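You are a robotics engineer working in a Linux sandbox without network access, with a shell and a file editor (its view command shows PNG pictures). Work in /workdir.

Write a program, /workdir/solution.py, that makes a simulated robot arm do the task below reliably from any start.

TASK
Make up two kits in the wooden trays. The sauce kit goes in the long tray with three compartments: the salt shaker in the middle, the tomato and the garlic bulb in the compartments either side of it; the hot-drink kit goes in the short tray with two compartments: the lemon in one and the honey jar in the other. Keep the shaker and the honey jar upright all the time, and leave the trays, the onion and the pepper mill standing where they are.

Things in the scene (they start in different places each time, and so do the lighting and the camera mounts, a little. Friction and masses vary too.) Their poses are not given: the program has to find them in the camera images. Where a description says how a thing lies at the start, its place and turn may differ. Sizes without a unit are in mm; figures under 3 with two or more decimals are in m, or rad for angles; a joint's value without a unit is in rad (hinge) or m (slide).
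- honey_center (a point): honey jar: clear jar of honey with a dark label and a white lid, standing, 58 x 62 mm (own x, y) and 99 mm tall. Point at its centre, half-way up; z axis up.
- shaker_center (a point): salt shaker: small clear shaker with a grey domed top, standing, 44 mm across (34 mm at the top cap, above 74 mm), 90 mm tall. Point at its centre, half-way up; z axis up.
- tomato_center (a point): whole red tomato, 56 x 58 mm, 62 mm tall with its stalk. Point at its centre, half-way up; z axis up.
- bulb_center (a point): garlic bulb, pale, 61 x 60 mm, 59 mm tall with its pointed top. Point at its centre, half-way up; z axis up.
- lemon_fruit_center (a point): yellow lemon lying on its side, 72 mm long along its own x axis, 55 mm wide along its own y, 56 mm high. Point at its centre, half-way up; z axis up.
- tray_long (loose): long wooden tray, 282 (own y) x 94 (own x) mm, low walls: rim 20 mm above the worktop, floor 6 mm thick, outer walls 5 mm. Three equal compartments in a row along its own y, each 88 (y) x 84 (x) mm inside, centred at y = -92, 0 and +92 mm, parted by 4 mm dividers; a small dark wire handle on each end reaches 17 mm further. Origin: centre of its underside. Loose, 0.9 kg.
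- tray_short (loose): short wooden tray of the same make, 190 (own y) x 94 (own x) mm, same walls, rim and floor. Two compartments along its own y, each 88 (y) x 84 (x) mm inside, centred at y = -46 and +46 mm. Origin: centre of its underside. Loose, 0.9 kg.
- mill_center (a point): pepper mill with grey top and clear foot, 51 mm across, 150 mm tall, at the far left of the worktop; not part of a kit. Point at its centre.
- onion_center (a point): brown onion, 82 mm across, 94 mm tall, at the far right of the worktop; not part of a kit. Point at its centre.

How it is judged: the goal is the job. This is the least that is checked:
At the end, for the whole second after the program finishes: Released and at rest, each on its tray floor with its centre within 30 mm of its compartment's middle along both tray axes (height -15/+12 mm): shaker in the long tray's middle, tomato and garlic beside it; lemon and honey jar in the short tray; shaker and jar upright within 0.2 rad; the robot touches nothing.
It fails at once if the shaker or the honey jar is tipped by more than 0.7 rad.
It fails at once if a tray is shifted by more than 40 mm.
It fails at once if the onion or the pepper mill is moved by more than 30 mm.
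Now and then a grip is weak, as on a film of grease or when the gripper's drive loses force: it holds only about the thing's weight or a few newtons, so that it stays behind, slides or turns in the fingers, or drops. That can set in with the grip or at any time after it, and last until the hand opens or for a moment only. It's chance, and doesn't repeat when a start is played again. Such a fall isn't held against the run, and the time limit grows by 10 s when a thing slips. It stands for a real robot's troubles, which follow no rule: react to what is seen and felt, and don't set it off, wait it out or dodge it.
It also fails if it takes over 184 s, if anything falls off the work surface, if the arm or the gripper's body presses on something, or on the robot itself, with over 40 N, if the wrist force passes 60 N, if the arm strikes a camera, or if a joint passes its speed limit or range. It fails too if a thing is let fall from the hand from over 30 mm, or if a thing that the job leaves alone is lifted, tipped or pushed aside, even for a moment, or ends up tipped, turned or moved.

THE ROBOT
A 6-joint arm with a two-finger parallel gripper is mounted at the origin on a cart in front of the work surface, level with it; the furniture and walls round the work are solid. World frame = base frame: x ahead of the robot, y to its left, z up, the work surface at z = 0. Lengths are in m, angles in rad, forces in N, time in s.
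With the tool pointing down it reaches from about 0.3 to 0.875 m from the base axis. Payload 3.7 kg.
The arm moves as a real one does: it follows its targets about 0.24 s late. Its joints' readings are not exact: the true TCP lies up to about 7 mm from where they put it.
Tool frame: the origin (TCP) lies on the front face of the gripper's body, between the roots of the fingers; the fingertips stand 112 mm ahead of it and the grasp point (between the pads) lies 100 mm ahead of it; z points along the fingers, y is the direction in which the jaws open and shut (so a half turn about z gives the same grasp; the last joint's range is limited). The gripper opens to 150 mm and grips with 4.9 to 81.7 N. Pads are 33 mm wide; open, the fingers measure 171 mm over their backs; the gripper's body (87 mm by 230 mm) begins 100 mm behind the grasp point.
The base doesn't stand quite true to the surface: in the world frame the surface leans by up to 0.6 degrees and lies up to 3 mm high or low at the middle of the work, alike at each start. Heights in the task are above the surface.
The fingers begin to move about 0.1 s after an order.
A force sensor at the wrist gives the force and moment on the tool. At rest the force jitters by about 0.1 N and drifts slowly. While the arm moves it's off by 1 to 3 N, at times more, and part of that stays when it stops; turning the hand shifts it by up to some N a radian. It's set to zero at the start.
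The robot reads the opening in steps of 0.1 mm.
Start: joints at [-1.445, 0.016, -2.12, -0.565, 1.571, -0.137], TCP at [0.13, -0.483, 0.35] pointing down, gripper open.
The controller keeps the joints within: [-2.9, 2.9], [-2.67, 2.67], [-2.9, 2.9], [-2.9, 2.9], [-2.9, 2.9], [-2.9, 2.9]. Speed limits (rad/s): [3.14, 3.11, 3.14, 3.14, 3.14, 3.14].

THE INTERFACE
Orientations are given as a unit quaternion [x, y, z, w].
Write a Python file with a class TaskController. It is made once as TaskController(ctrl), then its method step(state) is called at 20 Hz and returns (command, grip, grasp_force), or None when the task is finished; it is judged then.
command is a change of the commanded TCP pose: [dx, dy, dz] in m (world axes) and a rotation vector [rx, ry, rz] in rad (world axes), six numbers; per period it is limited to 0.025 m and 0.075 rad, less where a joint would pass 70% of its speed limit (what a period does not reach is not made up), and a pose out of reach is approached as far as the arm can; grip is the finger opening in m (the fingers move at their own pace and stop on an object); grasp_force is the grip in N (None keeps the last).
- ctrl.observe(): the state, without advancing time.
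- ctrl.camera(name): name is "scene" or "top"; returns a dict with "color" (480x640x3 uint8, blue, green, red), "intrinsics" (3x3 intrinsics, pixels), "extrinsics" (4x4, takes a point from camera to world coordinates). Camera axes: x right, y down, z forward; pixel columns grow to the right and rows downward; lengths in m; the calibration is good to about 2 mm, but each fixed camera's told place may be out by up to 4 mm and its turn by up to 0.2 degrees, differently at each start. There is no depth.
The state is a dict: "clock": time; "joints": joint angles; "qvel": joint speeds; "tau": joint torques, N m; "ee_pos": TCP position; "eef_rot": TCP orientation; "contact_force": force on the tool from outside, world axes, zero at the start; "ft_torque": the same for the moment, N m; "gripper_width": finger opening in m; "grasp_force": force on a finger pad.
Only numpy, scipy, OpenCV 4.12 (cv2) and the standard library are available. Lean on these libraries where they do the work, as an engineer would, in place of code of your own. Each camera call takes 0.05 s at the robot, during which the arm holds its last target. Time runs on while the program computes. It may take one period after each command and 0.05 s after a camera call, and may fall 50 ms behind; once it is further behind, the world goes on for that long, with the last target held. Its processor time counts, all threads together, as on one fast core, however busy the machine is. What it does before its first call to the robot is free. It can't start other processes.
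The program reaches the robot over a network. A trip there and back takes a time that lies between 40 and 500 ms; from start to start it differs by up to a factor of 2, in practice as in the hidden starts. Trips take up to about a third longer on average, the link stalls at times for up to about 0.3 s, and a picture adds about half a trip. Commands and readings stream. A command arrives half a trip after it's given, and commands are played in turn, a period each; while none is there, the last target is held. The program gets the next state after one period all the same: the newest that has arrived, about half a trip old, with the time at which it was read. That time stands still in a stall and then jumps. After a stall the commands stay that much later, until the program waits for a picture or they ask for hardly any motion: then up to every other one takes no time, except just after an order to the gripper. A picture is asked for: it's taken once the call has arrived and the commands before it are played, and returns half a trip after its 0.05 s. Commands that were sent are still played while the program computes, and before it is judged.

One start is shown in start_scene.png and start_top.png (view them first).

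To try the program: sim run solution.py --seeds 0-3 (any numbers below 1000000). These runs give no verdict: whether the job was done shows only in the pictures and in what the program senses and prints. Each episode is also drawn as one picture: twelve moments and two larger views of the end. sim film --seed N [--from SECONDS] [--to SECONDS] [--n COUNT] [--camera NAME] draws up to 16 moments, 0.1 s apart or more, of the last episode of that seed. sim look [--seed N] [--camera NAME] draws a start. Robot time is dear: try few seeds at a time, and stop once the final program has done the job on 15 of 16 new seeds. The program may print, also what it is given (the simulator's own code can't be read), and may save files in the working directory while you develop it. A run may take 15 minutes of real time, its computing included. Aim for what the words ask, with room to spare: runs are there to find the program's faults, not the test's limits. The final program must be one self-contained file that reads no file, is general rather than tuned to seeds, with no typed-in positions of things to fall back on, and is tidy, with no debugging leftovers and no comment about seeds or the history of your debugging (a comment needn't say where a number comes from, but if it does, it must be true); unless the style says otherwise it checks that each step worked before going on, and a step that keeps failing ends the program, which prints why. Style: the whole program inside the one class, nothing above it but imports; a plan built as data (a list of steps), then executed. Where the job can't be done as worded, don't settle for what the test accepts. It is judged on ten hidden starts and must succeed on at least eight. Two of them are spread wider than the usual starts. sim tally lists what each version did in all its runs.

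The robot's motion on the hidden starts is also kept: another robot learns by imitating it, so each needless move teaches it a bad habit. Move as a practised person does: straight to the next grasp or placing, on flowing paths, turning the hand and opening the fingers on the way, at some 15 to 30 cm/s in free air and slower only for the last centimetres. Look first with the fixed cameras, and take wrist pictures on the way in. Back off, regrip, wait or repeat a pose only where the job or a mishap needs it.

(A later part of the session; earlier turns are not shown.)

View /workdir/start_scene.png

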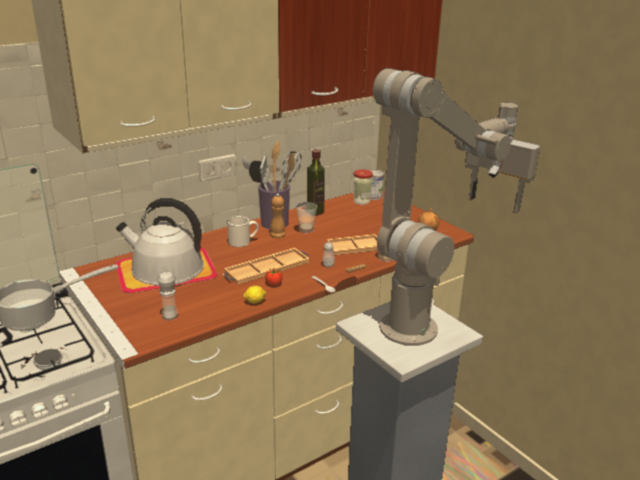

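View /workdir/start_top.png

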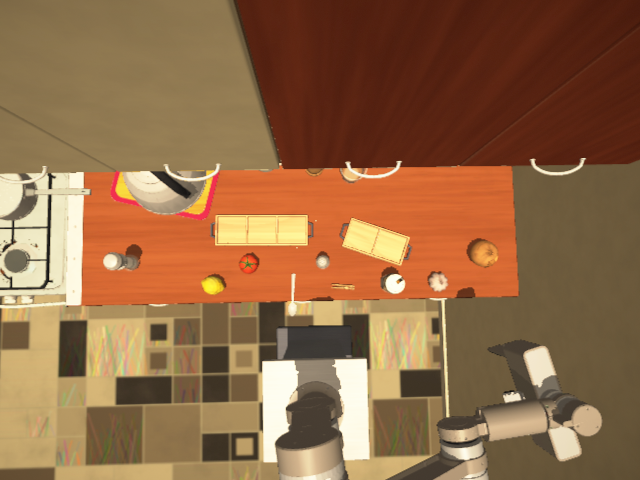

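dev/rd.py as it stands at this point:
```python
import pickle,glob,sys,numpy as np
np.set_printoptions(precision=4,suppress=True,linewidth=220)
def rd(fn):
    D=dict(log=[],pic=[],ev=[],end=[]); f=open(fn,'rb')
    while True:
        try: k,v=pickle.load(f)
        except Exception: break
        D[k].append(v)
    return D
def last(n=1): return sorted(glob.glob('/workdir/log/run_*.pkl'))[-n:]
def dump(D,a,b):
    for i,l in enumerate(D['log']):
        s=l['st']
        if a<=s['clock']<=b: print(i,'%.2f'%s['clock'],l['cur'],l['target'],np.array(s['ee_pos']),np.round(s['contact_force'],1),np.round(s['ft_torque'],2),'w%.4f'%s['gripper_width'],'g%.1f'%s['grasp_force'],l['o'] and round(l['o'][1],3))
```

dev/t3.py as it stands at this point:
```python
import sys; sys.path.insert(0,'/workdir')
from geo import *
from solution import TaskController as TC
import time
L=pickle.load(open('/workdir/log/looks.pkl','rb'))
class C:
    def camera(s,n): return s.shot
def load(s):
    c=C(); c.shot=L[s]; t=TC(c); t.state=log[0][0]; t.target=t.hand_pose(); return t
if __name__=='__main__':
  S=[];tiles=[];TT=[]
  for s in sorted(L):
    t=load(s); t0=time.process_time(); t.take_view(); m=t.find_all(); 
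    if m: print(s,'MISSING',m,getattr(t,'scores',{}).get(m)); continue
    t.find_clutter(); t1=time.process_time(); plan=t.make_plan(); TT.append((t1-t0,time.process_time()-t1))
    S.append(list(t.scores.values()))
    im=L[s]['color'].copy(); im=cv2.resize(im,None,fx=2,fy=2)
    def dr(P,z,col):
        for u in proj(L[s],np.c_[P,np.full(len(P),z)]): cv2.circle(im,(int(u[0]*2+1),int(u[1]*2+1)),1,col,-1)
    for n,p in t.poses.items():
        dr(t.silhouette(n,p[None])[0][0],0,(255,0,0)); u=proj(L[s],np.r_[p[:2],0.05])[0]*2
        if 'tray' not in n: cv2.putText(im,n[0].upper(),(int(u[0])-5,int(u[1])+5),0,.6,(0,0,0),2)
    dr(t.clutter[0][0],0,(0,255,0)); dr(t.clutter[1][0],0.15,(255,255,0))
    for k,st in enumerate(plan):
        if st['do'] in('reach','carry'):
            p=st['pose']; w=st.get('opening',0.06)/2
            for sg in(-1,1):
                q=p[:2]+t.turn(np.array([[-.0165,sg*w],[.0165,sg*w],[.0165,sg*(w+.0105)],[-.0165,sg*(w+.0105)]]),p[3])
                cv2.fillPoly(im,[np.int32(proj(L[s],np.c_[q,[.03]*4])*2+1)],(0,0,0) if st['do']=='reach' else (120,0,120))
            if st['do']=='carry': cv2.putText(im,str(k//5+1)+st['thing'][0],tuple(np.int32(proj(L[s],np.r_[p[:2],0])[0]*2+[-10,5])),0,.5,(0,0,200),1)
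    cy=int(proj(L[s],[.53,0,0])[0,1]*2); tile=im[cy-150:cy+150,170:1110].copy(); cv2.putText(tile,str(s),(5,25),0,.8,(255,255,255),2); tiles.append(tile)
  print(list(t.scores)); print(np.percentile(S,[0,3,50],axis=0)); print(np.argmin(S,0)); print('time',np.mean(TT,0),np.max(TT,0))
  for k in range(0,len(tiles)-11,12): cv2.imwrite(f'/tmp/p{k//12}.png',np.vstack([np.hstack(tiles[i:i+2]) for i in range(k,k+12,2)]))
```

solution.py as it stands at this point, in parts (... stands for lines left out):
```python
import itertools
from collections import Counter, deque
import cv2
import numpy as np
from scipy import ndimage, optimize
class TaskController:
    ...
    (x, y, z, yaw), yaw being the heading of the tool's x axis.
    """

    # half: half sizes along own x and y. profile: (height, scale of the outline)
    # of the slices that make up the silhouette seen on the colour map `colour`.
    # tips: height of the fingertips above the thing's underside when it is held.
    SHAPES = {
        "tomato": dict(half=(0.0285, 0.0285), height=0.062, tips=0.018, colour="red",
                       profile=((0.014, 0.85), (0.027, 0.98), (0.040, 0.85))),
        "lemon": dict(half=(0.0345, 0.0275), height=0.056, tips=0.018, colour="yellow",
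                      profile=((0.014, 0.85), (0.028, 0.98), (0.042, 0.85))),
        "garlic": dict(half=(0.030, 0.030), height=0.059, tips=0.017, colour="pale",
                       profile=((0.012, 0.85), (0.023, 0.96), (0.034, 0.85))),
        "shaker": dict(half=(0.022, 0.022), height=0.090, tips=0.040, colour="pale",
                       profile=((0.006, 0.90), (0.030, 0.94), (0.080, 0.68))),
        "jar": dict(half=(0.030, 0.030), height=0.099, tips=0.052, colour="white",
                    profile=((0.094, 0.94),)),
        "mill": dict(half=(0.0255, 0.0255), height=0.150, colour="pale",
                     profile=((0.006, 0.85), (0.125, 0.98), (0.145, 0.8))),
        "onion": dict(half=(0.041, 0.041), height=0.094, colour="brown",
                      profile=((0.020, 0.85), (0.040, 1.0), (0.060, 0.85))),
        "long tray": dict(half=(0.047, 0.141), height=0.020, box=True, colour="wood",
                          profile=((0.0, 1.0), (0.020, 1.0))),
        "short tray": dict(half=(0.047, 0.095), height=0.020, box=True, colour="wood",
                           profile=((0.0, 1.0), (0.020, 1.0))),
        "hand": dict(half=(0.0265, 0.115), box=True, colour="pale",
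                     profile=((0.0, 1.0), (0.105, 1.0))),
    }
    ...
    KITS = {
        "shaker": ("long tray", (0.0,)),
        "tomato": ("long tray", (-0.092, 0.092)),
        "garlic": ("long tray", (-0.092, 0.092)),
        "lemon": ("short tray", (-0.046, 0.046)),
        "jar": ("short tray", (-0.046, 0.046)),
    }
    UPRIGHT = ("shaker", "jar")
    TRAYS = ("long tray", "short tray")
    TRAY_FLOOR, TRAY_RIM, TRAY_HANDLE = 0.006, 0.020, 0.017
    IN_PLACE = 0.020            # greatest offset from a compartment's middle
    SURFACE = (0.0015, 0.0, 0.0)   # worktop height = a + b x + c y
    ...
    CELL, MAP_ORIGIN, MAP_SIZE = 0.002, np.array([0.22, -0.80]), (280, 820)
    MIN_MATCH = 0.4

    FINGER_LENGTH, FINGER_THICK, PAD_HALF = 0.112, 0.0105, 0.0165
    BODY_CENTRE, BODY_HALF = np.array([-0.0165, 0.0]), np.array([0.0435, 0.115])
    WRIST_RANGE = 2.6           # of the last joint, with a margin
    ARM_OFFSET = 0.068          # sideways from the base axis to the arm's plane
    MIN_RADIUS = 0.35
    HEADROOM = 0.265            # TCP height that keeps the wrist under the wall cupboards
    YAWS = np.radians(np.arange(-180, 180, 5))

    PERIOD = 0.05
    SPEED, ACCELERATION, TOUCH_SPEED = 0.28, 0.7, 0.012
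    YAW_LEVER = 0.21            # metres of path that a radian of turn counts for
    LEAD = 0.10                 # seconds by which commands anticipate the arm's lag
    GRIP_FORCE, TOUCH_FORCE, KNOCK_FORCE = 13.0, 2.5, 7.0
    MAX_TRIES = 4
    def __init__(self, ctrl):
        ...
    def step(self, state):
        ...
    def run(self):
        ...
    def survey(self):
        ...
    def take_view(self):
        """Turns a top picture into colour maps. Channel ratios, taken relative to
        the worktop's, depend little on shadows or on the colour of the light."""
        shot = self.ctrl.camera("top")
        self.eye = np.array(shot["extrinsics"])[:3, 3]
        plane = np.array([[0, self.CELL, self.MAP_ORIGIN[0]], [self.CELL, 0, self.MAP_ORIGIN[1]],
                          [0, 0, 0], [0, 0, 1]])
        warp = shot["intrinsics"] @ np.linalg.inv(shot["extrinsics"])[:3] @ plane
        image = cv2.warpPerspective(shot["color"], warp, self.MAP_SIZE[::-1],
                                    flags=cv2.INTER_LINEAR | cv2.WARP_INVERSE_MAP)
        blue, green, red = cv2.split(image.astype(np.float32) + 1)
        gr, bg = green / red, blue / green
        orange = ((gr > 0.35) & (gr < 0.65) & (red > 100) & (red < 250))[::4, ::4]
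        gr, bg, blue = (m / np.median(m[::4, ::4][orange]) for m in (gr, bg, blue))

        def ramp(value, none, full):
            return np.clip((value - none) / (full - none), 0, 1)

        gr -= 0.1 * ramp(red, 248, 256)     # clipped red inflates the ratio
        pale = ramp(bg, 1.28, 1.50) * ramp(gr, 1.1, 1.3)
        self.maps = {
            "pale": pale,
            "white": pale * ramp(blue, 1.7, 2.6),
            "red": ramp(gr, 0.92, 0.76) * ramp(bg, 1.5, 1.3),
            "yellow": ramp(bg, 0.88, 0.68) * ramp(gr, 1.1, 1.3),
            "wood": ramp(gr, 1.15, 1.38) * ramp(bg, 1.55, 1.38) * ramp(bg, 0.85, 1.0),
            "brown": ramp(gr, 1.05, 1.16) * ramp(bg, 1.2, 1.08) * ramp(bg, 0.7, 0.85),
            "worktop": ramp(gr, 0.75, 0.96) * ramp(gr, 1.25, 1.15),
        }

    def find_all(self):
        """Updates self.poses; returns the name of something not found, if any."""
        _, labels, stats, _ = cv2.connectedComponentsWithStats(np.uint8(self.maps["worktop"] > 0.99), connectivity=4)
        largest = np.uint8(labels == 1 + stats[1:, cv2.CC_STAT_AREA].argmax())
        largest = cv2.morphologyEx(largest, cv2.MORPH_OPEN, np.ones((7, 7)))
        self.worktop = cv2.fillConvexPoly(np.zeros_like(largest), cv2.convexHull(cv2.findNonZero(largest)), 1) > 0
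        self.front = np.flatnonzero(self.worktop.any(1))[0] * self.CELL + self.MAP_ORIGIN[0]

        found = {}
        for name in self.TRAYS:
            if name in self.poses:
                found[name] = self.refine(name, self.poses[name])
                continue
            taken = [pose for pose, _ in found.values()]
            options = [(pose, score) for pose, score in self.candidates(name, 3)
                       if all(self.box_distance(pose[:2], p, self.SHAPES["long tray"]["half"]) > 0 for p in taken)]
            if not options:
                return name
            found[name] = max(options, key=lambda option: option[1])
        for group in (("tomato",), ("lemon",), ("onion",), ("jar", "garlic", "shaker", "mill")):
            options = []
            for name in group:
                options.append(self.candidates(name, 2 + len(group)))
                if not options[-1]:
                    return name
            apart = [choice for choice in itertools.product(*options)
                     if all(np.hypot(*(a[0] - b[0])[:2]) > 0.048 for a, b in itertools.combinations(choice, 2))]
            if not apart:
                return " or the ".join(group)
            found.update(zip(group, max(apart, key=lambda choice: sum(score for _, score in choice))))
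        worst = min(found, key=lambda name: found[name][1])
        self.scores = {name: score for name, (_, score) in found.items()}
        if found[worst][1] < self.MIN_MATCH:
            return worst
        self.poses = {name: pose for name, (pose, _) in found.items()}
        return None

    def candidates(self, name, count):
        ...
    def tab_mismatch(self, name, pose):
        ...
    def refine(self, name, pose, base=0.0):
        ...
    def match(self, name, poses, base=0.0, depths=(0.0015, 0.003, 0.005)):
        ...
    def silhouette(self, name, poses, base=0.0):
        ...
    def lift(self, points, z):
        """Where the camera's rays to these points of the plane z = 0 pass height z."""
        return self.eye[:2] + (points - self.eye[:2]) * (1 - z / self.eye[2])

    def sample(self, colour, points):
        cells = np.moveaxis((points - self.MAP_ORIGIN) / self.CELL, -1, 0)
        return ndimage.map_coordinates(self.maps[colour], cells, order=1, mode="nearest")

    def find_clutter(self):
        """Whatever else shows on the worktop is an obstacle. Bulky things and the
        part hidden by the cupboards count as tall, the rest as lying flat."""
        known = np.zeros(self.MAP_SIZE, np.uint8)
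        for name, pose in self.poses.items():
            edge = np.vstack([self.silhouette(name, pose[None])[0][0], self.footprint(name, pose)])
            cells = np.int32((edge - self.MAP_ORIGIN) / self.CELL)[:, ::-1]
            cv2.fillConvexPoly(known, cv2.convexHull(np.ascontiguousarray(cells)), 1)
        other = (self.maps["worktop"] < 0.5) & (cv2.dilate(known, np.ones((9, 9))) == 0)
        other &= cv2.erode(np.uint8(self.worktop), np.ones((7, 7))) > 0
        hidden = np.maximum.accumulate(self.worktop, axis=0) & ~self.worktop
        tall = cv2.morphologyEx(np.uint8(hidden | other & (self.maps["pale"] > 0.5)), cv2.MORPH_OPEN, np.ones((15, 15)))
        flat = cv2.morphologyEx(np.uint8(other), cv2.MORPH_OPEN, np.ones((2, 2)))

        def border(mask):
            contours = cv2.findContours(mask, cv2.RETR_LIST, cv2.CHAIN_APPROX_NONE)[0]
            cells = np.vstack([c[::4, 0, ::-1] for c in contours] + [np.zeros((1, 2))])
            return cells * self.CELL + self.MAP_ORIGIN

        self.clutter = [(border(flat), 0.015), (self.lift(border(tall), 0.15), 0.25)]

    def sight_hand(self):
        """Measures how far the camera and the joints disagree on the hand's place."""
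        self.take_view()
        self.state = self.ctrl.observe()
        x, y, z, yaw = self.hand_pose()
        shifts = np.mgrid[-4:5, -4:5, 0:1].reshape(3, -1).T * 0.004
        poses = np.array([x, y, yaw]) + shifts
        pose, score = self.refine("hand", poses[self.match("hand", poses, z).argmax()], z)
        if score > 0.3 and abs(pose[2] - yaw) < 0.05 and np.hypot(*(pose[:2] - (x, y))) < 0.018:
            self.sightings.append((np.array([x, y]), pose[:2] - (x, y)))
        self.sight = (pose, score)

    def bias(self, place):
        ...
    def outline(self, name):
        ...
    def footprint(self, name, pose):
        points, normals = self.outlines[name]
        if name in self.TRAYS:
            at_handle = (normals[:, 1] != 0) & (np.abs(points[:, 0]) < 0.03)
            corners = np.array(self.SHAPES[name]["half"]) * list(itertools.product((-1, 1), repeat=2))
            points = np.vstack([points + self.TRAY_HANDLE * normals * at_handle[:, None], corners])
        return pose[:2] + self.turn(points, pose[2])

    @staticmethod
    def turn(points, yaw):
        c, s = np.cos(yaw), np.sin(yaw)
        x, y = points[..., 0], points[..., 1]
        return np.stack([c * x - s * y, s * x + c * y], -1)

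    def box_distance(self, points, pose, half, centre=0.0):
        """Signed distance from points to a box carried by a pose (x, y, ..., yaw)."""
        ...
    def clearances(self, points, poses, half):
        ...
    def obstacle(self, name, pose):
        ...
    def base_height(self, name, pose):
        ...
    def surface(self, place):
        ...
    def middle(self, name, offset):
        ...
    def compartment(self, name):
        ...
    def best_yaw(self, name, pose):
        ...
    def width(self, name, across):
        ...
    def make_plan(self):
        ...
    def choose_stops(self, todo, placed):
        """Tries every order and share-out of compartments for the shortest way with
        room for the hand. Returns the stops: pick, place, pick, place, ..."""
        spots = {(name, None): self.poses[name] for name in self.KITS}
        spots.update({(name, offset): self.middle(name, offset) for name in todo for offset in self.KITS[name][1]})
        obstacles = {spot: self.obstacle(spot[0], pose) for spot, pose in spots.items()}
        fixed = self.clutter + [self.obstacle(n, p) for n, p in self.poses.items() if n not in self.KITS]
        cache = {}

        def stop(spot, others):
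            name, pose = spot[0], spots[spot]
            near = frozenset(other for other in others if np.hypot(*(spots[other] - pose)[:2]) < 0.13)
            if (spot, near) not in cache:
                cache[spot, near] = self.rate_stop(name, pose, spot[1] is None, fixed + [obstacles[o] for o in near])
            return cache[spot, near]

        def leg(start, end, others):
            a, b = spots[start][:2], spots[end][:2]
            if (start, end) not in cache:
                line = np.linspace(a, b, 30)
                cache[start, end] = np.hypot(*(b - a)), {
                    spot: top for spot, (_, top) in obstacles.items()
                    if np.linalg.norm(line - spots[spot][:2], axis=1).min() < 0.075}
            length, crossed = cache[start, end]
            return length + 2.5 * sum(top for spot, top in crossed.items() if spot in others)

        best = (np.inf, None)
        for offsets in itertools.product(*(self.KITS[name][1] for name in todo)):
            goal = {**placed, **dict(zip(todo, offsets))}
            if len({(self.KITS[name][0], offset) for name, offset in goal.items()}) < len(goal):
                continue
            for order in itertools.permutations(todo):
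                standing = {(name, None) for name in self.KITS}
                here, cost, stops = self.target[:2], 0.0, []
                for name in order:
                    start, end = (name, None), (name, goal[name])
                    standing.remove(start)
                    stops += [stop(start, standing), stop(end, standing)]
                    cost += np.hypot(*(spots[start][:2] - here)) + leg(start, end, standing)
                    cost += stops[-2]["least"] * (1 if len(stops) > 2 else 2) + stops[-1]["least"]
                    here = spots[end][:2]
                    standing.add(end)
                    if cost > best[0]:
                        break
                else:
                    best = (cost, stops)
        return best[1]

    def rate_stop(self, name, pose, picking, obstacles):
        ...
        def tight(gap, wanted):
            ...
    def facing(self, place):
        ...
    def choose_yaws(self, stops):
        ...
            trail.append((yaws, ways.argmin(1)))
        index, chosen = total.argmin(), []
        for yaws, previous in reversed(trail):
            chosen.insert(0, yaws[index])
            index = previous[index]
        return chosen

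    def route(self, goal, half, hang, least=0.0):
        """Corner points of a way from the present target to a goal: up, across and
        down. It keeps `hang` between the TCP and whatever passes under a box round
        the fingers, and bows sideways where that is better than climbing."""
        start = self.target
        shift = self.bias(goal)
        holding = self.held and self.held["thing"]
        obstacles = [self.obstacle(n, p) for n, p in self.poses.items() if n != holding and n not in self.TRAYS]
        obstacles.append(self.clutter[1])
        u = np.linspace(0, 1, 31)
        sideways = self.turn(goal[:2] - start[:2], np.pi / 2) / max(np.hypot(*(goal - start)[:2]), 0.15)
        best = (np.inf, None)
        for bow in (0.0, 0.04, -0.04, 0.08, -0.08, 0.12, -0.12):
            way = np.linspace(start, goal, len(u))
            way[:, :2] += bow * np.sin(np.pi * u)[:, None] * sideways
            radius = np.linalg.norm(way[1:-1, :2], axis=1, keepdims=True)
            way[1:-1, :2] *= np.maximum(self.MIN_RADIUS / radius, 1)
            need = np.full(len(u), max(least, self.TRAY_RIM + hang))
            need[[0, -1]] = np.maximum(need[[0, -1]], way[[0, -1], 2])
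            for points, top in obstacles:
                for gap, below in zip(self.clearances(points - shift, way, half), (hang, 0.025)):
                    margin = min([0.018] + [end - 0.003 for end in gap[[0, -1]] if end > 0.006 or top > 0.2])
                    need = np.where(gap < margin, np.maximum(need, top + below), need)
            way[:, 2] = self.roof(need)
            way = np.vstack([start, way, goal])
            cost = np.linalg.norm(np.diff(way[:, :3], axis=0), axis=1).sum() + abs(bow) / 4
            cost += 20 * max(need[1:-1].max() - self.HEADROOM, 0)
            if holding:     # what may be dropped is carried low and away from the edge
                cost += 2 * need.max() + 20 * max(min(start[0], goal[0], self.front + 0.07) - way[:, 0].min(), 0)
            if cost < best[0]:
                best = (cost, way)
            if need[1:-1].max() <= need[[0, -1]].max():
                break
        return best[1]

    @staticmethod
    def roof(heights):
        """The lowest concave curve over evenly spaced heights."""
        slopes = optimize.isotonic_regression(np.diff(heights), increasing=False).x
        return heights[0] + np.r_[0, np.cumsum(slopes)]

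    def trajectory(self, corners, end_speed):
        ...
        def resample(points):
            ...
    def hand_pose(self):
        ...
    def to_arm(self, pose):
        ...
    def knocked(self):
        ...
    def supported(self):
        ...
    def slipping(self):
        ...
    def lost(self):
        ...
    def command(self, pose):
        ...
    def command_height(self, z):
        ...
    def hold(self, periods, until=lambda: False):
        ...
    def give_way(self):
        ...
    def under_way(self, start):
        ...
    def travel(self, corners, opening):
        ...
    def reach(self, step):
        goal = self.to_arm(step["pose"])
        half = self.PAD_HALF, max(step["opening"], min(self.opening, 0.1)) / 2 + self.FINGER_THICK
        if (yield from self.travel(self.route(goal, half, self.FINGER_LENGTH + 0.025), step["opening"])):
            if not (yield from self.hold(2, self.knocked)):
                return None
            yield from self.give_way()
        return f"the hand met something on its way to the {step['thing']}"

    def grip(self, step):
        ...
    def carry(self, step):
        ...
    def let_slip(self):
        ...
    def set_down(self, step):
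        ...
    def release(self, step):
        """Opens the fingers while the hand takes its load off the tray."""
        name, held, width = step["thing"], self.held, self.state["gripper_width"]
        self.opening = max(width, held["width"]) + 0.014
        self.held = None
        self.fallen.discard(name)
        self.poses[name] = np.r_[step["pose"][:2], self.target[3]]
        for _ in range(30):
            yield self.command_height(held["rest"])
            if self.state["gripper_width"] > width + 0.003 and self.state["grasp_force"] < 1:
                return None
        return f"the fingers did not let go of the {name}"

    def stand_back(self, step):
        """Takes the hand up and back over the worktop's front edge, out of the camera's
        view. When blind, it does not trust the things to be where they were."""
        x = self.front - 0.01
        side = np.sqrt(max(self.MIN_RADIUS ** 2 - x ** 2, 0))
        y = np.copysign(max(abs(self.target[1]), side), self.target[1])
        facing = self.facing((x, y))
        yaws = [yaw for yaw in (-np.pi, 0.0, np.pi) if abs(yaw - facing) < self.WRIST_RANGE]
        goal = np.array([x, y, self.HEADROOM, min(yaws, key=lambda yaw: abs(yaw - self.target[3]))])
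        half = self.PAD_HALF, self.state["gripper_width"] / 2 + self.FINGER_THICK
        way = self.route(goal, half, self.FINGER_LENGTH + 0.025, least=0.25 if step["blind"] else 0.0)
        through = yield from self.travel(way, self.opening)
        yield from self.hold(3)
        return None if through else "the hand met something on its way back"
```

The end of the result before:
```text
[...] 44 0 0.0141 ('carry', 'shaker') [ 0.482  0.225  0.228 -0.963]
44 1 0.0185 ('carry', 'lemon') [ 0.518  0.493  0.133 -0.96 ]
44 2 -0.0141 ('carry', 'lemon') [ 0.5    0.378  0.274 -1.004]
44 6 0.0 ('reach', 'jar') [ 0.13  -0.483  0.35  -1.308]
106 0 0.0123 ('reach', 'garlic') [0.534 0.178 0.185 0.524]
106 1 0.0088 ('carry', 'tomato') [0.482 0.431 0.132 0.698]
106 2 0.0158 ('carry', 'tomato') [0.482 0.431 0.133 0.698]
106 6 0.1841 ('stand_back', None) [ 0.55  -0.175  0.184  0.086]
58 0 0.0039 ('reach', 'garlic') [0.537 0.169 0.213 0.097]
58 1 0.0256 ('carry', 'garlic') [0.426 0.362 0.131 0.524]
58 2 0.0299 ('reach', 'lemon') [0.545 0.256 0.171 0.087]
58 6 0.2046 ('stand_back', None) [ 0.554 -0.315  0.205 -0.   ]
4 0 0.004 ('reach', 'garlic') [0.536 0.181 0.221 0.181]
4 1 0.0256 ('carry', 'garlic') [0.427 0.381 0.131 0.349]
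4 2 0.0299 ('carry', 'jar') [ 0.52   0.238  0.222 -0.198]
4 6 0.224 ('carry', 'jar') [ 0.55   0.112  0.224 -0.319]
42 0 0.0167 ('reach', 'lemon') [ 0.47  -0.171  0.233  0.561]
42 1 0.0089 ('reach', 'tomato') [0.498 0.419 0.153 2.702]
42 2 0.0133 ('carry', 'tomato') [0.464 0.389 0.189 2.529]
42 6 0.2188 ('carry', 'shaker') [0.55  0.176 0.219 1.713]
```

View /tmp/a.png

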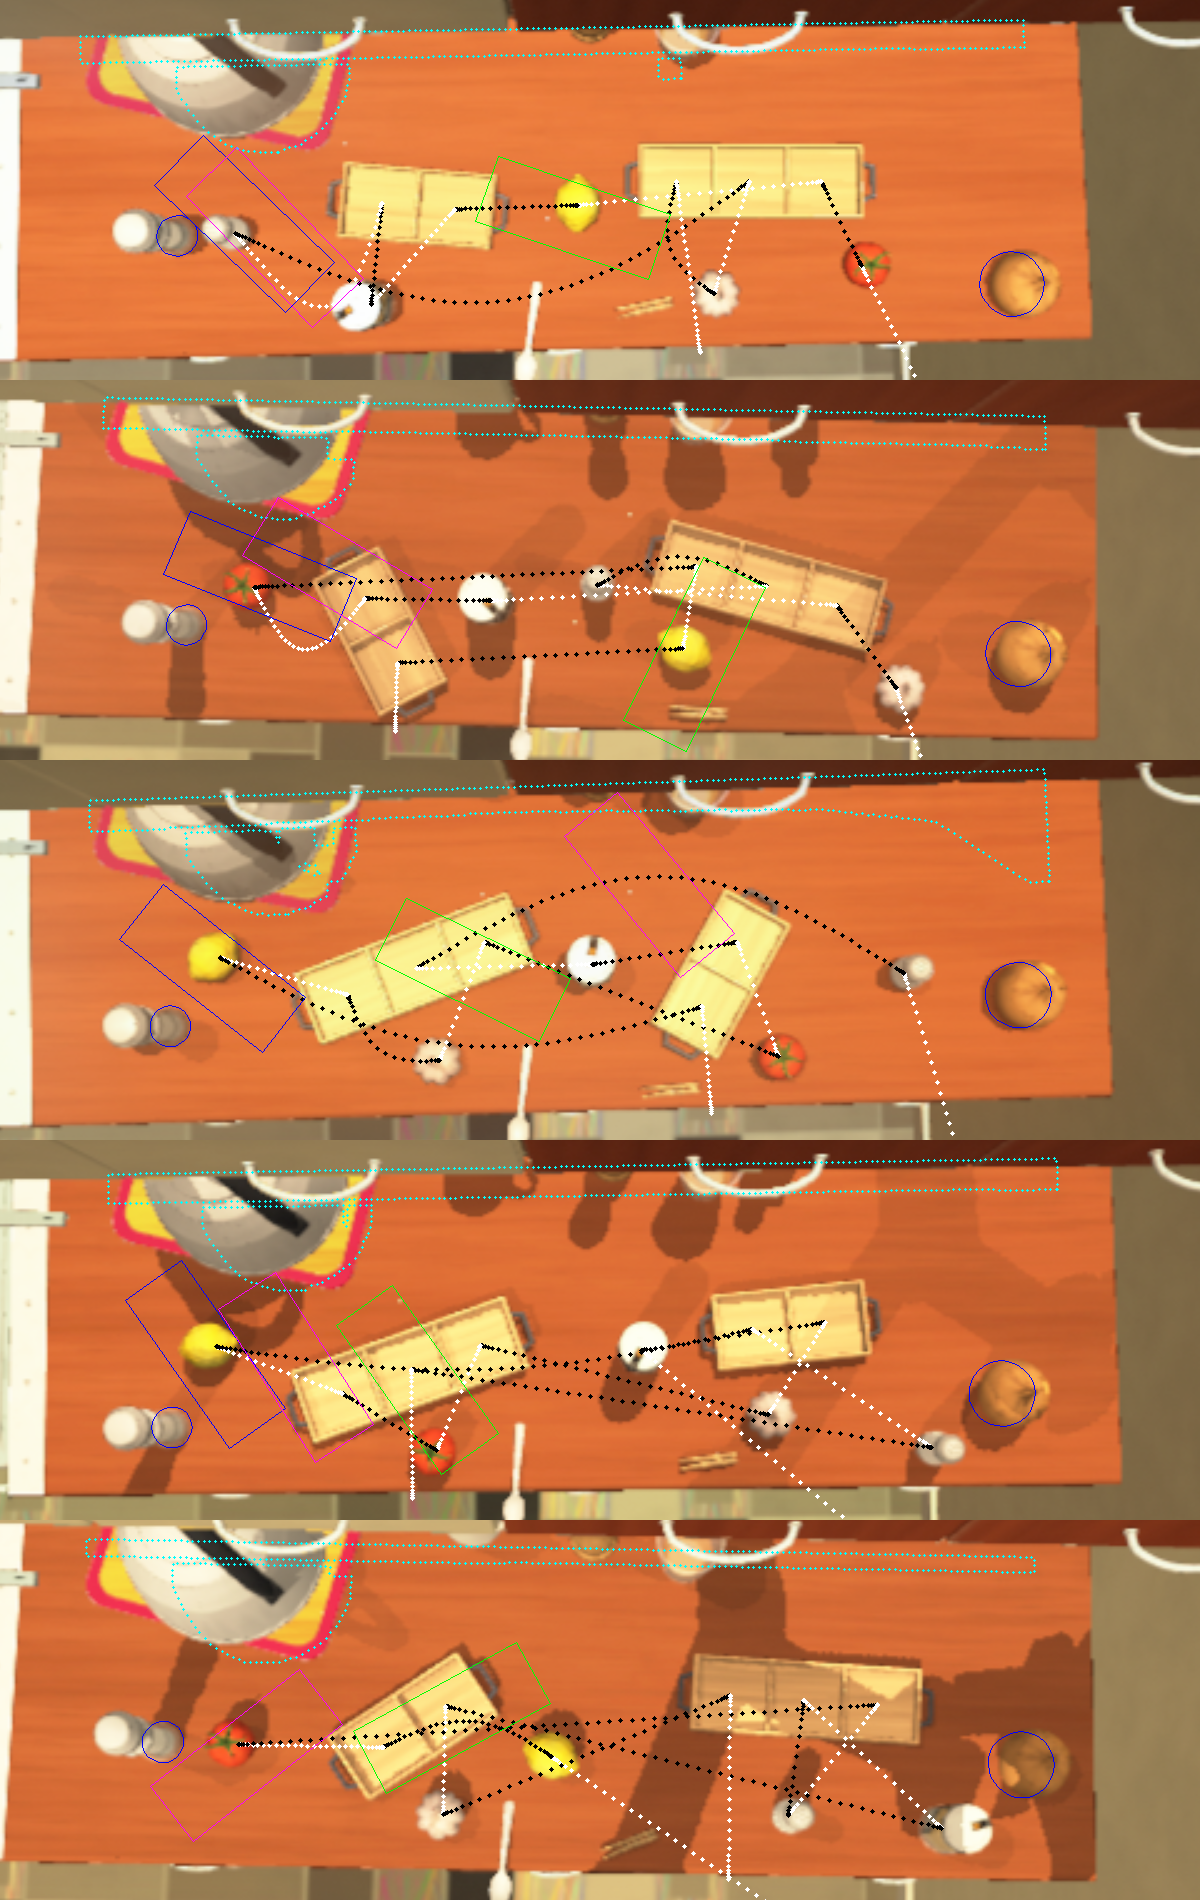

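```bash
cd /workdir/dev; python3 -c "
from t3 import *
a=cv2.resize(T['color'][150:230,110:240],None,fx=7,fy=7,interpolation=cv2.INTER_CUBIC); b=cv2.resize(S['color'][190:300,100:230],None,fx=7,fy=7,interpolation=cv2.INTER_CUBIC)
t=load(0); t.take_view(); t.find_all(); t.find_clutter(); P=t.clutter[1][0]; P=t.eye[:2]+(P-t.eye[:2])/(1-.15/t.eye[2]); P=P[(P[:,0]<.72)&(P[:,1]>.2)]; print(P.min(0),P.max(0))
for z,col in((0,(255,0,0)),(.13,(0,255,0)),(.24,(0,0,255))):
    for u in proj(S,np.c_[P,np.full(len(P),z)]): cv2.circle(b,tuple(np.int32((u-[100,190]+.5)*7)),2,col,-1)
print(tri((201,194),(191,247)))
cv2.imwrite('/tmp/a.png',np.vstack([a,b]))"
```

View /tmp/a.png

```text
[0.608 0.338] [0.716 0.576]
(array([0.6332, 0.3632, 0.0896]), np.float64(0.007336818229342833))
```

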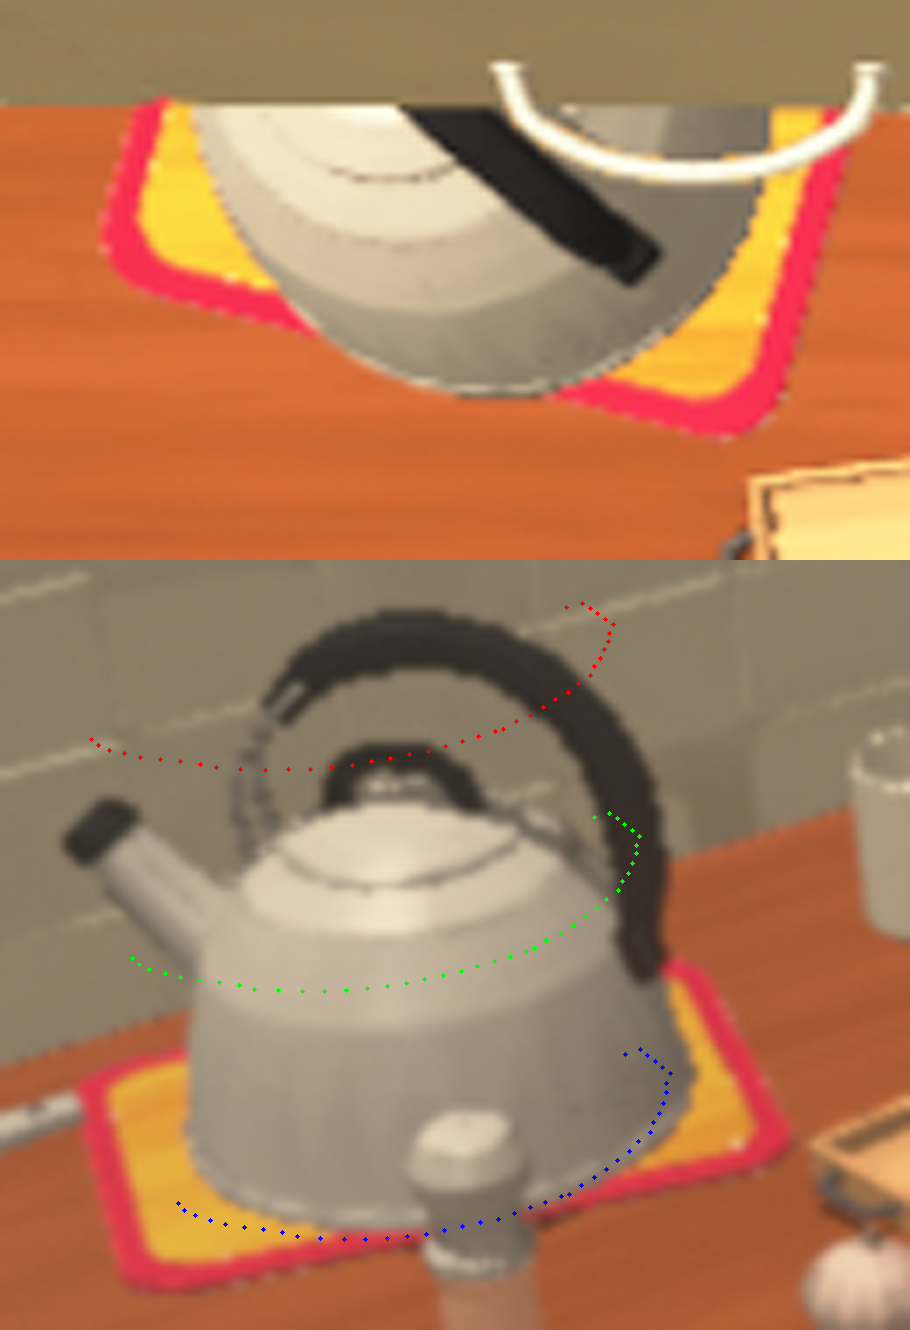

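```bash
cd /workdir; python3 - <<'E'
s=open('solution.py').read()
def R(a,b):
    global s
    assert s.count(a)==1,(a,s.count(a)); s=s.replace(a,b)
a=s.index("    def find_clutter(self):"); b=s.index("    def sight_hand(self):")
s=s[:a]+'''    def find_clutter(self):
        """Whatever else shows on the worktop is an obstacle. Bulky things and the part
        hidden by the cupboards are walls to the hand; the rest counts as lying flat."""
        known = np.zeros(self.MAP_SIZE, np.uint8)
        for name, pose in self.poses.items():
            edge = np.vstack([self.silhouette(name, pose[None])[0][0], self.footprint(name, pose)])
            cells = np.int32((edge - self.MAP_ORIGIN) / self.CELL)[:, ::-1]
            cv2.fillConvexPoly(known, cv2.convexHull(np.ascontiguousarray(cells)), 1)
        other = (self.maps["worktop"] < 0.5) & (cv2.dilate(known, np.ones((9, 9))) == 0)
        other &= cv2.erode(np.uint8(self.worktop), np.ones((7, 7))) > 0
        hidden = np.maximum.accumulate(self.worktop, axis=0) & ~self.worktop

        def border(mask, least_size):
            kernel = cv2.getStructuringElement(cv2.MORPH_ELLIPSE, (least_size, least_size))
            mask = cv2.morphologyEx(np.uint8(mask), cv2.MORPH_OPEN, kernel)
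            contours = cv2.findContours(mask, cv2.RETR_LIST, cv2.CHAIN_APPROX_NONE)[0]
            return np.vstack([c[::4, 0, ::-1] for c in contours] + [np.zeros((1, 2))]) * self.CELL + self.MAP_ORIGIN

        self.flat_clutter = border(other, 2)
        self.walls = np.vstack([self.lift(border(other & (self.maps["pale"] > 0.5), 15), 0.04),
                                self.lift(border(hidden, 9), 0.15)])

'''+s[b:]
R("fixed = self.clutter + [self.obstacle(n, p) for n, p in self.poses.items() if n not in self.KITS]",
"fixed = [(self.flat_clutter, 0.015), (self.walls, np.inf)]\n        fixed += [self.obstacle(name, pose) for name, pose in self.poses.items() if name not in self.KITS]")
a=s.index("    def route(self"); b=s.index("    @staticmethod\n    def roof")
s=s[:a]+'''    def route(self, goal, half, hang, least=0.0):
        """Corner points of a way from the present target to a goal: up, across and
        down. It keeps `hang` between the TCP and whatever passes under a box round
        the fingers, and bows sideways where that is better than climbing."""
        start, shift = self.target, self.bias(goal)
        holding = self.held and self.held["thing"]
        obstacles = [self.obstacle(name, pose) for name, pose in self.poses.items()
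                     if name != holding and name not in self.TRAYS]
        along = np.linspace(0, 1, 31)[:, None]
        sideways = self.turn(goal[:2] - start[:2], np.pi / 2) / max(np.hypot(*(goal - start)[:2]), 0.15)
        best = (np.inf, None)
        for bow in (0.0, 0.04, -0.04, 0.08, -0.08, 0.12, -0.12):
            way = start + along * (goal - start)
            way[:, :2] += bow * np.sin(np.pi * along) * sideways
            way[1:-1, :2] *= np.maximum(self.MIN_RADIUS / np.linalg.norm(way[1:-1, :2], axis=1, keepdims=True), 1)
            need = np.full(len(way), max(least, self.TRAY_RIM + hang))
            need[[0, -1]] = np.maximum(need[[0, -1]], way[[0, -1], 2])
            for points, top in obstacles:
                for gap, below in zip(self.clearances(points - shift, way, half), (hang, 0.025)):
                    margin = min([0.018] + [end - 0.003 for end in gap[[0, -1]] if end > 0.008])
                    need = np.where(gap < margin, np.maximum(need, top + below), need)
            way[:, 2] = self.roof(need)
            gap = np.minimum(*self.clearances(self.walls - shift, way, half))
            trouble = max(min(0.025, gap[0], gap[-1]) - gap.min(), 0)
            trouble += np.max(way[:, 2] - self.HEADROOM, where=way[:, 0] > self.CUPBOARD_REACH, initial=0)
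            way = np.vstack([start, way, goal])
            cost = np.linalg.norm(np.diff(way[:, :3], axis=0), axis=1).sum() + abs(bow) / 4 + 100 * trouble
            if holding:     # what may be dropped is carried low and away from the edge
                cost += 2 * need.max() + 20 * max(min(start[0], goal[0], self.front + 0.07) - way[:, 0].min(), 0)
            if cost < best[0]:
                best = (cost, way)
            if not bow and not trouble and need[1:-1].max() <= need[[0, -1]].max():
                break
        return best[1]

'''+s[b:]
R('''    HEADROOM = 0.265            # TCP height that keeps the wrist under the wall cupboards
''','''    # The wrist clears the wall cupboards with the TCP below this height or short of this x.
    HEADROOM, CUPBOARD_REACH = 0.255, 0.55
''')
R('height=0.062, tips=0.018','height=0.062, tips=0.020')
R('height=0.056, tips=0.018','height=0.056, tips=0.021')
R('height=0.059, tips=0.017','height=0.059, tips=0.019')
R('held["width"]) + 0.014','held["width"]) + 0.016')
open('solution.py','w').write(s)
E
cd dev; sed -i 's/t.clutter\[1\]\[0\]/t.walls/g; s/t.clutter\[0\]\[0\]/t.flat_clutter/g' mock.py t3.py; python3 mock.py | tail -40
```

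```text
seed time ok finger body tall carry_h q6 rmin zback xmax cpu
[[  0.    25.3    1.     3.41   9.1    7.6   59.83   0.47   0.35   0.     0.51   2.81]
 [  6.95  26.29   1.     7.37  20.43  21.07  59.95   0.65   0.35   0.     0.54   8.28]
 [ 69.5   28.58   1.    13.82  30.54  35.59 104.11   1.31   0.37   0.19   0.55  17.01]
 [132.05  31.55   1.    19.09  39.61  77.24 144.32   2.23   0.43   0.23   0.58  21.25]
 [139.    32.65   1.    21.01  47.63 103.72 144.68   2.52   0.46   0.26   0.62  27.67]]
[[  4.    29.55   1.     3.41  27.63  49.28  60.     0.85   0.36   0.22   0.56  19.39]
 [ 58.    28.2    1.     3.62  27.62  46.08  60.     0.92   0.45   0.2    0.57  17.36]
 [ 91.    29.75   1.     3.67  32.61  72.96 144.38   1.44   0.35   0.     0.54  17.13]
 [ 87.    28.95   1.     3.92  32.62  31.37  60.     0.98   0.35   0.     0.55  16.83]
 [ 76.    31.45   1.     5.45  32.62  53.39 144.47   1.5    0.37   0.24   0.58  17.64]]
[[ 59.    27.55   1.     9.21   9.1    7.6  144.32   1.68   0.35   0.     0.54  20.21]
 [135.    30.7    1.    13.34  13.57  17.45 107.77   1.11   0.35   0.18   0.55  20.78]
 [ 44.    31.05   1.    14.14  18.46   7.99 107.76   1.63   0.41   0.     0.54  19.28]
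 [133.    32.6    1.    18.43  18.61  51.41 135.68   2.34   0.35   0.     0.55  16.85]
 [ 34.    29.2    1.    15.05  19.77  21.09 138.82   1.23   0.35   0.     0.55  21.25]]
[[ 59.    27.55   1.     9.21   9.1    7.6  144.32   1.68   0.35   0.     0.54  20.21]
 [ 44.    31.05   1.    14.14  18.46   7.99 107.76   1.63   0.41   0.     0.54  19.28]
 [135.    30.7    1.    13.34  13.57  17.45 107.77   1.11   0.35   0.18   0.55  20.78]
 [ 42.    27.55   1.    16.03  20.19  18.66 104.49   1.06   0.42   0.23   0.56  15.28]
 [ 64.    29.8    1.    15.64  27.62  18.83 128.98   1.53   0.37   0.16   0.55  17.57]]
[[ 82.    27.9    1.    13.86  34.56  41.5  104.98   0.89   0.41   0.26   0.58  18.71]
 [113.    29.25   1.    13.2   32.63  26.87  95.83   2.02   0.35   0.24   0.58  16.7 ]
 [ 22.    27.95   1.     7.37  32.61  35.81 135.3    1.15   0.35   0.24   0.58  13.03]
 [108.    28.55   1.     8.28  40.6   27.22 127.98   0.84   0.42   0.24   0.57  15.52]
 [ 76.    31.45   1.     5.45  32.62  53.39 144.47   1.5    0.37   0.24   0.58  17.64]]
```

```bash
cd /workdir; sed -i 's/self.FINGER_LENGTH + 0.025)/self.FINGER_LENGTH + 0.03)/; s/self.FINGER_LENGTH + 0.025, least/self.FINGER_LENGTH + 0.03, least/' solution.py; grep -n "FINGER_LENGTH + 0.0" solution.py; cd dev; cat > t5.py <<'E'
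from t3 import *
from rd import rd,last
def one(s):
    t=load(s); t.take_view(); t.find_all(); ref=dict(t.poses); out=[]; im0=L[s]['color']
    for g in ((.6,.6,.6),(1.2,1.2,1.2),(1.2,1.05,.9),(.8,.95,1.08),(.7,.9,1.1),(1.35,1.15,1.0)):
        t=load(s); t.ctrl.shot=dict(L[s],color=np.clip(im0*np.array(g)+np.random.randn(*im0.shape)*2,0,255).astype(np.uint8))
        t.take_view(); m=t.find_all()
        if m: out.append((m,99)); continue
        e={n:np.hypot(*(t.poses[n]-ref[n])[:2])*1e3 for n in ref}; n=max(e,key=e.get); out.append((n,e[n]))
    return out
if __name__=='__main__':
    from multiprocessing import Pool
    A=Pool(4).map(one,range(0,140,2))
    for k in range(6):
        e=np.array([a[k][1] for a in A]); print(k,np.percentile(e,[50,90]).round(1),[(2*i,a[k][0],round(a[k][1])) for i,a in enumerate(A) if a[k][1]>4][:12],(e>4).sum())
    for fn in last(5):
        D=rd(fn); t=load(0); t.ctrl.shot=D['pic'][0][1]; t.take_view(); t.find_all(); p0=dict(t.poses); t.ctrl.shot=D['pic'][-1][1]; t.take_view(); t.find_all()
        print({n:round(float(v),2) for n,v in t.scores.items()},[np.round(np.hypot(*(t.poses[n]-p0[n])[:2])*1e3,1) for n in t.TRAYS+('mill','onion')])
        sc=[]
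        for _,d,st in D['pic'][1:6]:
            t.ctrl.shot=d; t.ctrl.observe=lambda:st; t.sight_hand(); sc.append(round(float(t.sight[1]),2))
        print('   hand',sc,'cpu',np.sort([l['cpu'] for l in D['log']])[::-1][:10].round(3))
E
python3 t5.py
```

```text
668:        if (yield from self.travel(self.route(goal, half, self.FINGER_LENGTH + 0.03), step["opening"])):
788:        way = self.route(goal, half, self.FINGER_LENGTH + 0.03, least=0.25 if step["blind"] else 0.0)
multiprocessing.pool.RemoteTraceback: 
"""
Traceback (most recent call last):
  File "/workdir/dev/t5.py", line 7, in one
    t.take_view(); m=t.find_all()
                     ~~~~~~~~~~^^
  File "/workdir/solution.py", line 179, in find_all
    self.worktop = cv2.fillConvexPoly(np.zeros_like(largest), cv2.convexHull(cv2.findNonZero(largest)), 1) > 0
                                                              ~~~~~~~~~~~~~~^^^^^^^^^^^^^^^^^^^^^^^^^^
cv2.error: OpenCV(4.12.0) /io/opencv/modules/imgproc/src/convhull.cpp:143: error: (-215:Assertion failed) total >= 0 && (depth == CV_32F || depth == CV_32S) in function 'convexHull'

"""

The above exception was the direct cause of the following exception:

Traceback (most recent call last):
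  File "/workdir/dev/t5.py", line 13, in <module>
    A=Pool(4).map(one,range(0,140,2))
cv2.error: OpenCV(4.12.0) /io/opencv/modules/imgproc/src/convhull.cpp:143: error: (-215:Assertion failed) total >= 0 && (depth == CV_32F || depth == CV_32S) in function 'convexHull'
```

```bash
cd /workdir; wc -l solution.py; python3 - <<'E'
s=open('solution.py').read()
def R(a,b):
    global s
    assert s.count(a)==1,(a,s.count(a)); s=s.replace(a,b)
R('''        orange = ((gr > 0.35) & (gr < 0.65) & (red > 100) & (red < 250))[::4, ::4]
        gr, bg, blue = (m / np.median(m[::4, ::4][orange]) for m in (gr, bg, blue))
''','''        orange = ((gr > 0.35) & (gr < 0.7) & (red > 0.6 * np.median(red[::4, ::4])))[::4, ::4]
        gr, bg, blue = (m / np.median(m[::4, ::4][orange]) for m in (gr, bg, blue))
''')
R('ramp(gr, 1.05, 1.16) * ramp(bg, 1.2, 1.08)','ramp(gr, 1.04, 1.15) * ramp(bg, 1.2, 1.08)')
open('solution.py','w').write(s)
E
cd dev; python3 t3.py | tail -6; python3 t5.py 2>&1 | tail -22
```

```text
791 solution.py
['long tray', 'short tray', 'tomato', 'lemon', 'onion', 'jar', 'garlic', 'shaker', 'mill']
[[0.8297 0.8485 0.6446 0.7614 0.6046 0.7419 0.7122 0.7282 0.708 ]
 [0.8564 0.864  0.6982 0.8116 0.6911 0.7937 0.7929 0.7659 0.7655]
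 [0.9167 0.9132 0.7922 0.8613 0.7952 0.8606 0.852  0.8897 0.819 ]]
[102  77 130  71  20  23  71 108  33]
time [0.2522 0.1156] [0.3281 0.1796]
  File "/workdir/dev/t5.py", line 7, in one
    t.take_view(); m=t.find_all()
                     ~~~~~~~~~~^^
  File "/workdir/solution.py", line 179, in find_all
    self.worktop = cv2.fillConvexPoly(np.zeros_like(largest), cv2.convexHull(cv2.findNonZero(largest)), 1) > 0
                                                              ~~~~~~~~~~~~~~^^^^^^^^^^^^^^^^^^^^^^^^^^
cv2.error: OpenCV(4.12.0) /io/opencv/modules/imgproc/src/convhull.cpp:143: error: (-215:Assertion failed) total >= 0 && (depth == CV_32F || depth == CV_32S) in function 'convexHull'

"""

The above exception was the direct cause of the following exception:

Traceback (most recent call last):
  File "/workdir/dev/t5.py", line 13, in <module>
    A=Pool(4).map(one,range(0,140,2))
cv2.error: OpenCV(4.12.0) /io/opencv/modules/imgproc/src/convhull.cpp:143: error: (-215:Assertion failed) total >= 0 && (depth == CV_32F || depth == CV_32S) in function 'convexHull'
```

```bash
cd /workdir; python3 - <<'E'
s=open('solution.py').read()
def R(a,b):
    global s
    assert s.count(a)==1,(a,s.count(a)); s=s.replace(a,b)
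R("gr -= 0.1 * ramp(red, 248, 256)     # clipped red inflates the ratio","gr -= ramp(red, 248, 256) * np.clip(gr - 1, 0, 0.1)     # clipped red inflates the ratio")
R('''        _, labels, stats, _ = cv2.connectedComponentsWithStats(np.uint8(self.maps["worktop"] > 0.99), connectivity=4)
        largest = np.uint8(labels == 1 + stats[1:, cv2.CC_STAT_AREA].argmax())
        largest = cv2.morphologyEx(largest, cv2.MORPH_OPEN, np.ones((7, 7)))
        self.worktop = cv2.fillConvexPoly(np.zeros_like(largest), cv2.convexHull(cv2.findNonZero(largest)), 1) > 0
''','''        bare = cv2.morphologyEx(np.uint8(cv2.medianBlur(self.maps["worktop"], 5) > 0.98), cv2.MORPH_OPEN, np.ones((7, 7)))
        pieces = [c for c in cv2.findContours(bare, cv2.RETR_EXTERNAL, cv2.CHAIN_APPROX_SIMPLE)[0]
                  if cv2.contourArea(c) * self.CELL ** 2 > 0.03]
        if not pieces:
            return "worktop"
        self.worktop = cv2.fillConvexPoly(np.zeros_like(bare), cv2.convexHull(np.vstack(pieces)), 1) > 0
''')
open('solution.py','w').write(s)
E
cd dev; python3 t3.py | tail -6; python3 t5.py 2>&1 | tail -22;  python3 -c "
from t3 import *
B=[]
for s in sorted(L):
    t=load(s); t.take_view(); t.find_all(); r=np.flatnonzero(t.worktop.any(1))[[0,-1]]*.002+.22; c=np.flatnonzero(t.worktop.any(0))[[0,-1]]*.002-.8; B.append(np.r_[r,c,t.worktop.sum()*4e-6,np.flatnonzero(t.worktop[:,400])[-1]*.002+.22])
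print(np.percentile(B,[0,5,50,95,100],axis=0))"
```

```text
['long tray', 'short tray', 'tomato', 'lemon', 'onion', 'jar', 'garlic', 'shaker', 'mill']
[[0.8297 0.8485 0.6443 0.7614 0.6046 0.7419 0.7122 0.7282 0.708 ]
 [0.8564 0.864  0.6979 0.8116 0.6911 0.7937 0.7929 0.7659 0.7655]
 [0.9167 0.9132 0.7922 0.8613 0.7952 0.8606 0.852  0.8897 0.819 ]]
[102  77 130  71  20  23  71 108  33]
time [0.2492 0.1188] [0.3261 0.2003]
0 [0.6 1.2] [] 0
1 [ 0.6 99. ] [(2, 'onion', 99), (4, 'long tray', 99), (6, 'short tray', 99), (8, 'long tray', 99), (22, 'long tray', 99), (24, 'short tray', 99), (32, 'short tray', 99), (42, 'onion', 99), (46, 'short tray', 99), (60, 'onion', 99), (64, 'long tray', 99), (66, 'short tray', 99)] 23
2 [0.4 0.7] [] 0
3 [0.4 0.8] [] 0
4 [0.5 1.3] [(20, 'onion', 4), (60, 'onion', 99), (86, 'onion', 99)] 3
5 [ 0.4 24.2] [(4, 'short tray', 99), (22, 'long tray', 99), (32, 'short tray', 99), (64, 'short tray', 99), (78, 'short tray', 99), (98, 'short tray', 99), (114, 'long tray', 99), (120, 'long tray', 16)] 8
{'long tray': 0.92, 'short tray': 0.94, 'tomato': 0.76, 'lemon': 0.83, 'onion': 0.73, 'jar': 0.79, 'garlic': 0.83, 'shaker': 0.77, 'mill': 0.78} [np.float64(0.0), np.float64(0.3), np.float64(0.2), np.float64(0.3)]
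   hand [0.45, 0.48, 0.38, 0.61, 0.55] cpu [0.453 0.122 0.023 0.02  0.019 0.019 0.018 0.017 0.006 0.004]
{'long tray': 0.91, 'short tray': 0.91, 'tomato': 0.68, 'lemon': 0.84, 'onion': 0.74, 'jar': 0.8, 'garlic': 0.82, 'shaker': 0.78, 'mill': 0.86} [np.float64(0.0), np.float64(0.4), np.float64(0.2), np.float64(0.8)]
   hand [0.46, 0.63, 0.59, 0.44, 0.6] cpu [0.716 0.117 0.025 0.022 0.022 0.017 0.016 0.012 0.005 0.004]
{'long tray': 0.89, 'short tray': 0.88, 'tomato': 0.8, 'lemon': 0.81, 'onion': 0.79, 'jar': 0.8, 'garlic': 0.82, 'shaker': 0.8, 'mill': 0.8} [np.float64(0.3), np.float64(0.6), np.float64(0.0), np.float64(0.1)]
   hand [0.48, 0.51, 0.65, 0.52, 0.45] cpu [0.601 0.122 0.025 0.023 0.02  0.019 0.018 0.005 0.004 0.003]
{'long tray': 0.92, 'short tray': 0.9, 'tomato': 0.77, 'lemon': 0.84, 'onion': 0.65, 'jar': 0.81, 'garlic': 0.78, 'shaker': 0.84, 'mill': 0.76} [np.float64(0.6), np.float64(0.3), np.float64(0.1), np.float64(0.3)]
   hand [0.57, 0.67, 0.52, 0.38, 0.53] cpu [0.657 0.115 0.029 0.026 0.022 0.021 0.018 0.007 0.006 0.004]
{'long tray': 0.93, 'short tray': 0.91, 'tomato': 0.68, 'lemon': 0.8, 'onion': 0.86, 'jar': 0.77, 'garlic': 0.71, 'shaker': 0.8, 'mill': 0.86} [np.float64(1.8), np.float64(0.3), np.float64(0.0), np.float64(0.4)]
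   hand [0.54, 0.54, 0.58, 0.61, 0.53] cpu [0.647 0.128 0.032 0.029 0.026 0.021 0.018 0.01  0.003 0.003]
[[ 0.326   0.73   -0.644   0.706   0.5323  0.73  ]
 [ 0.326   0.734  -0.642   0.706   0.5419  0.734 ]
 [ 0.33    0.744  -0.636   0.708   0.5532  0.742 ]
 [ 0.332   0.756  -0.63    0.71    0.5707  0.7541]
 [ 0.334   0.778  -0.624   0.71    0.5861  0.778 ]]
```

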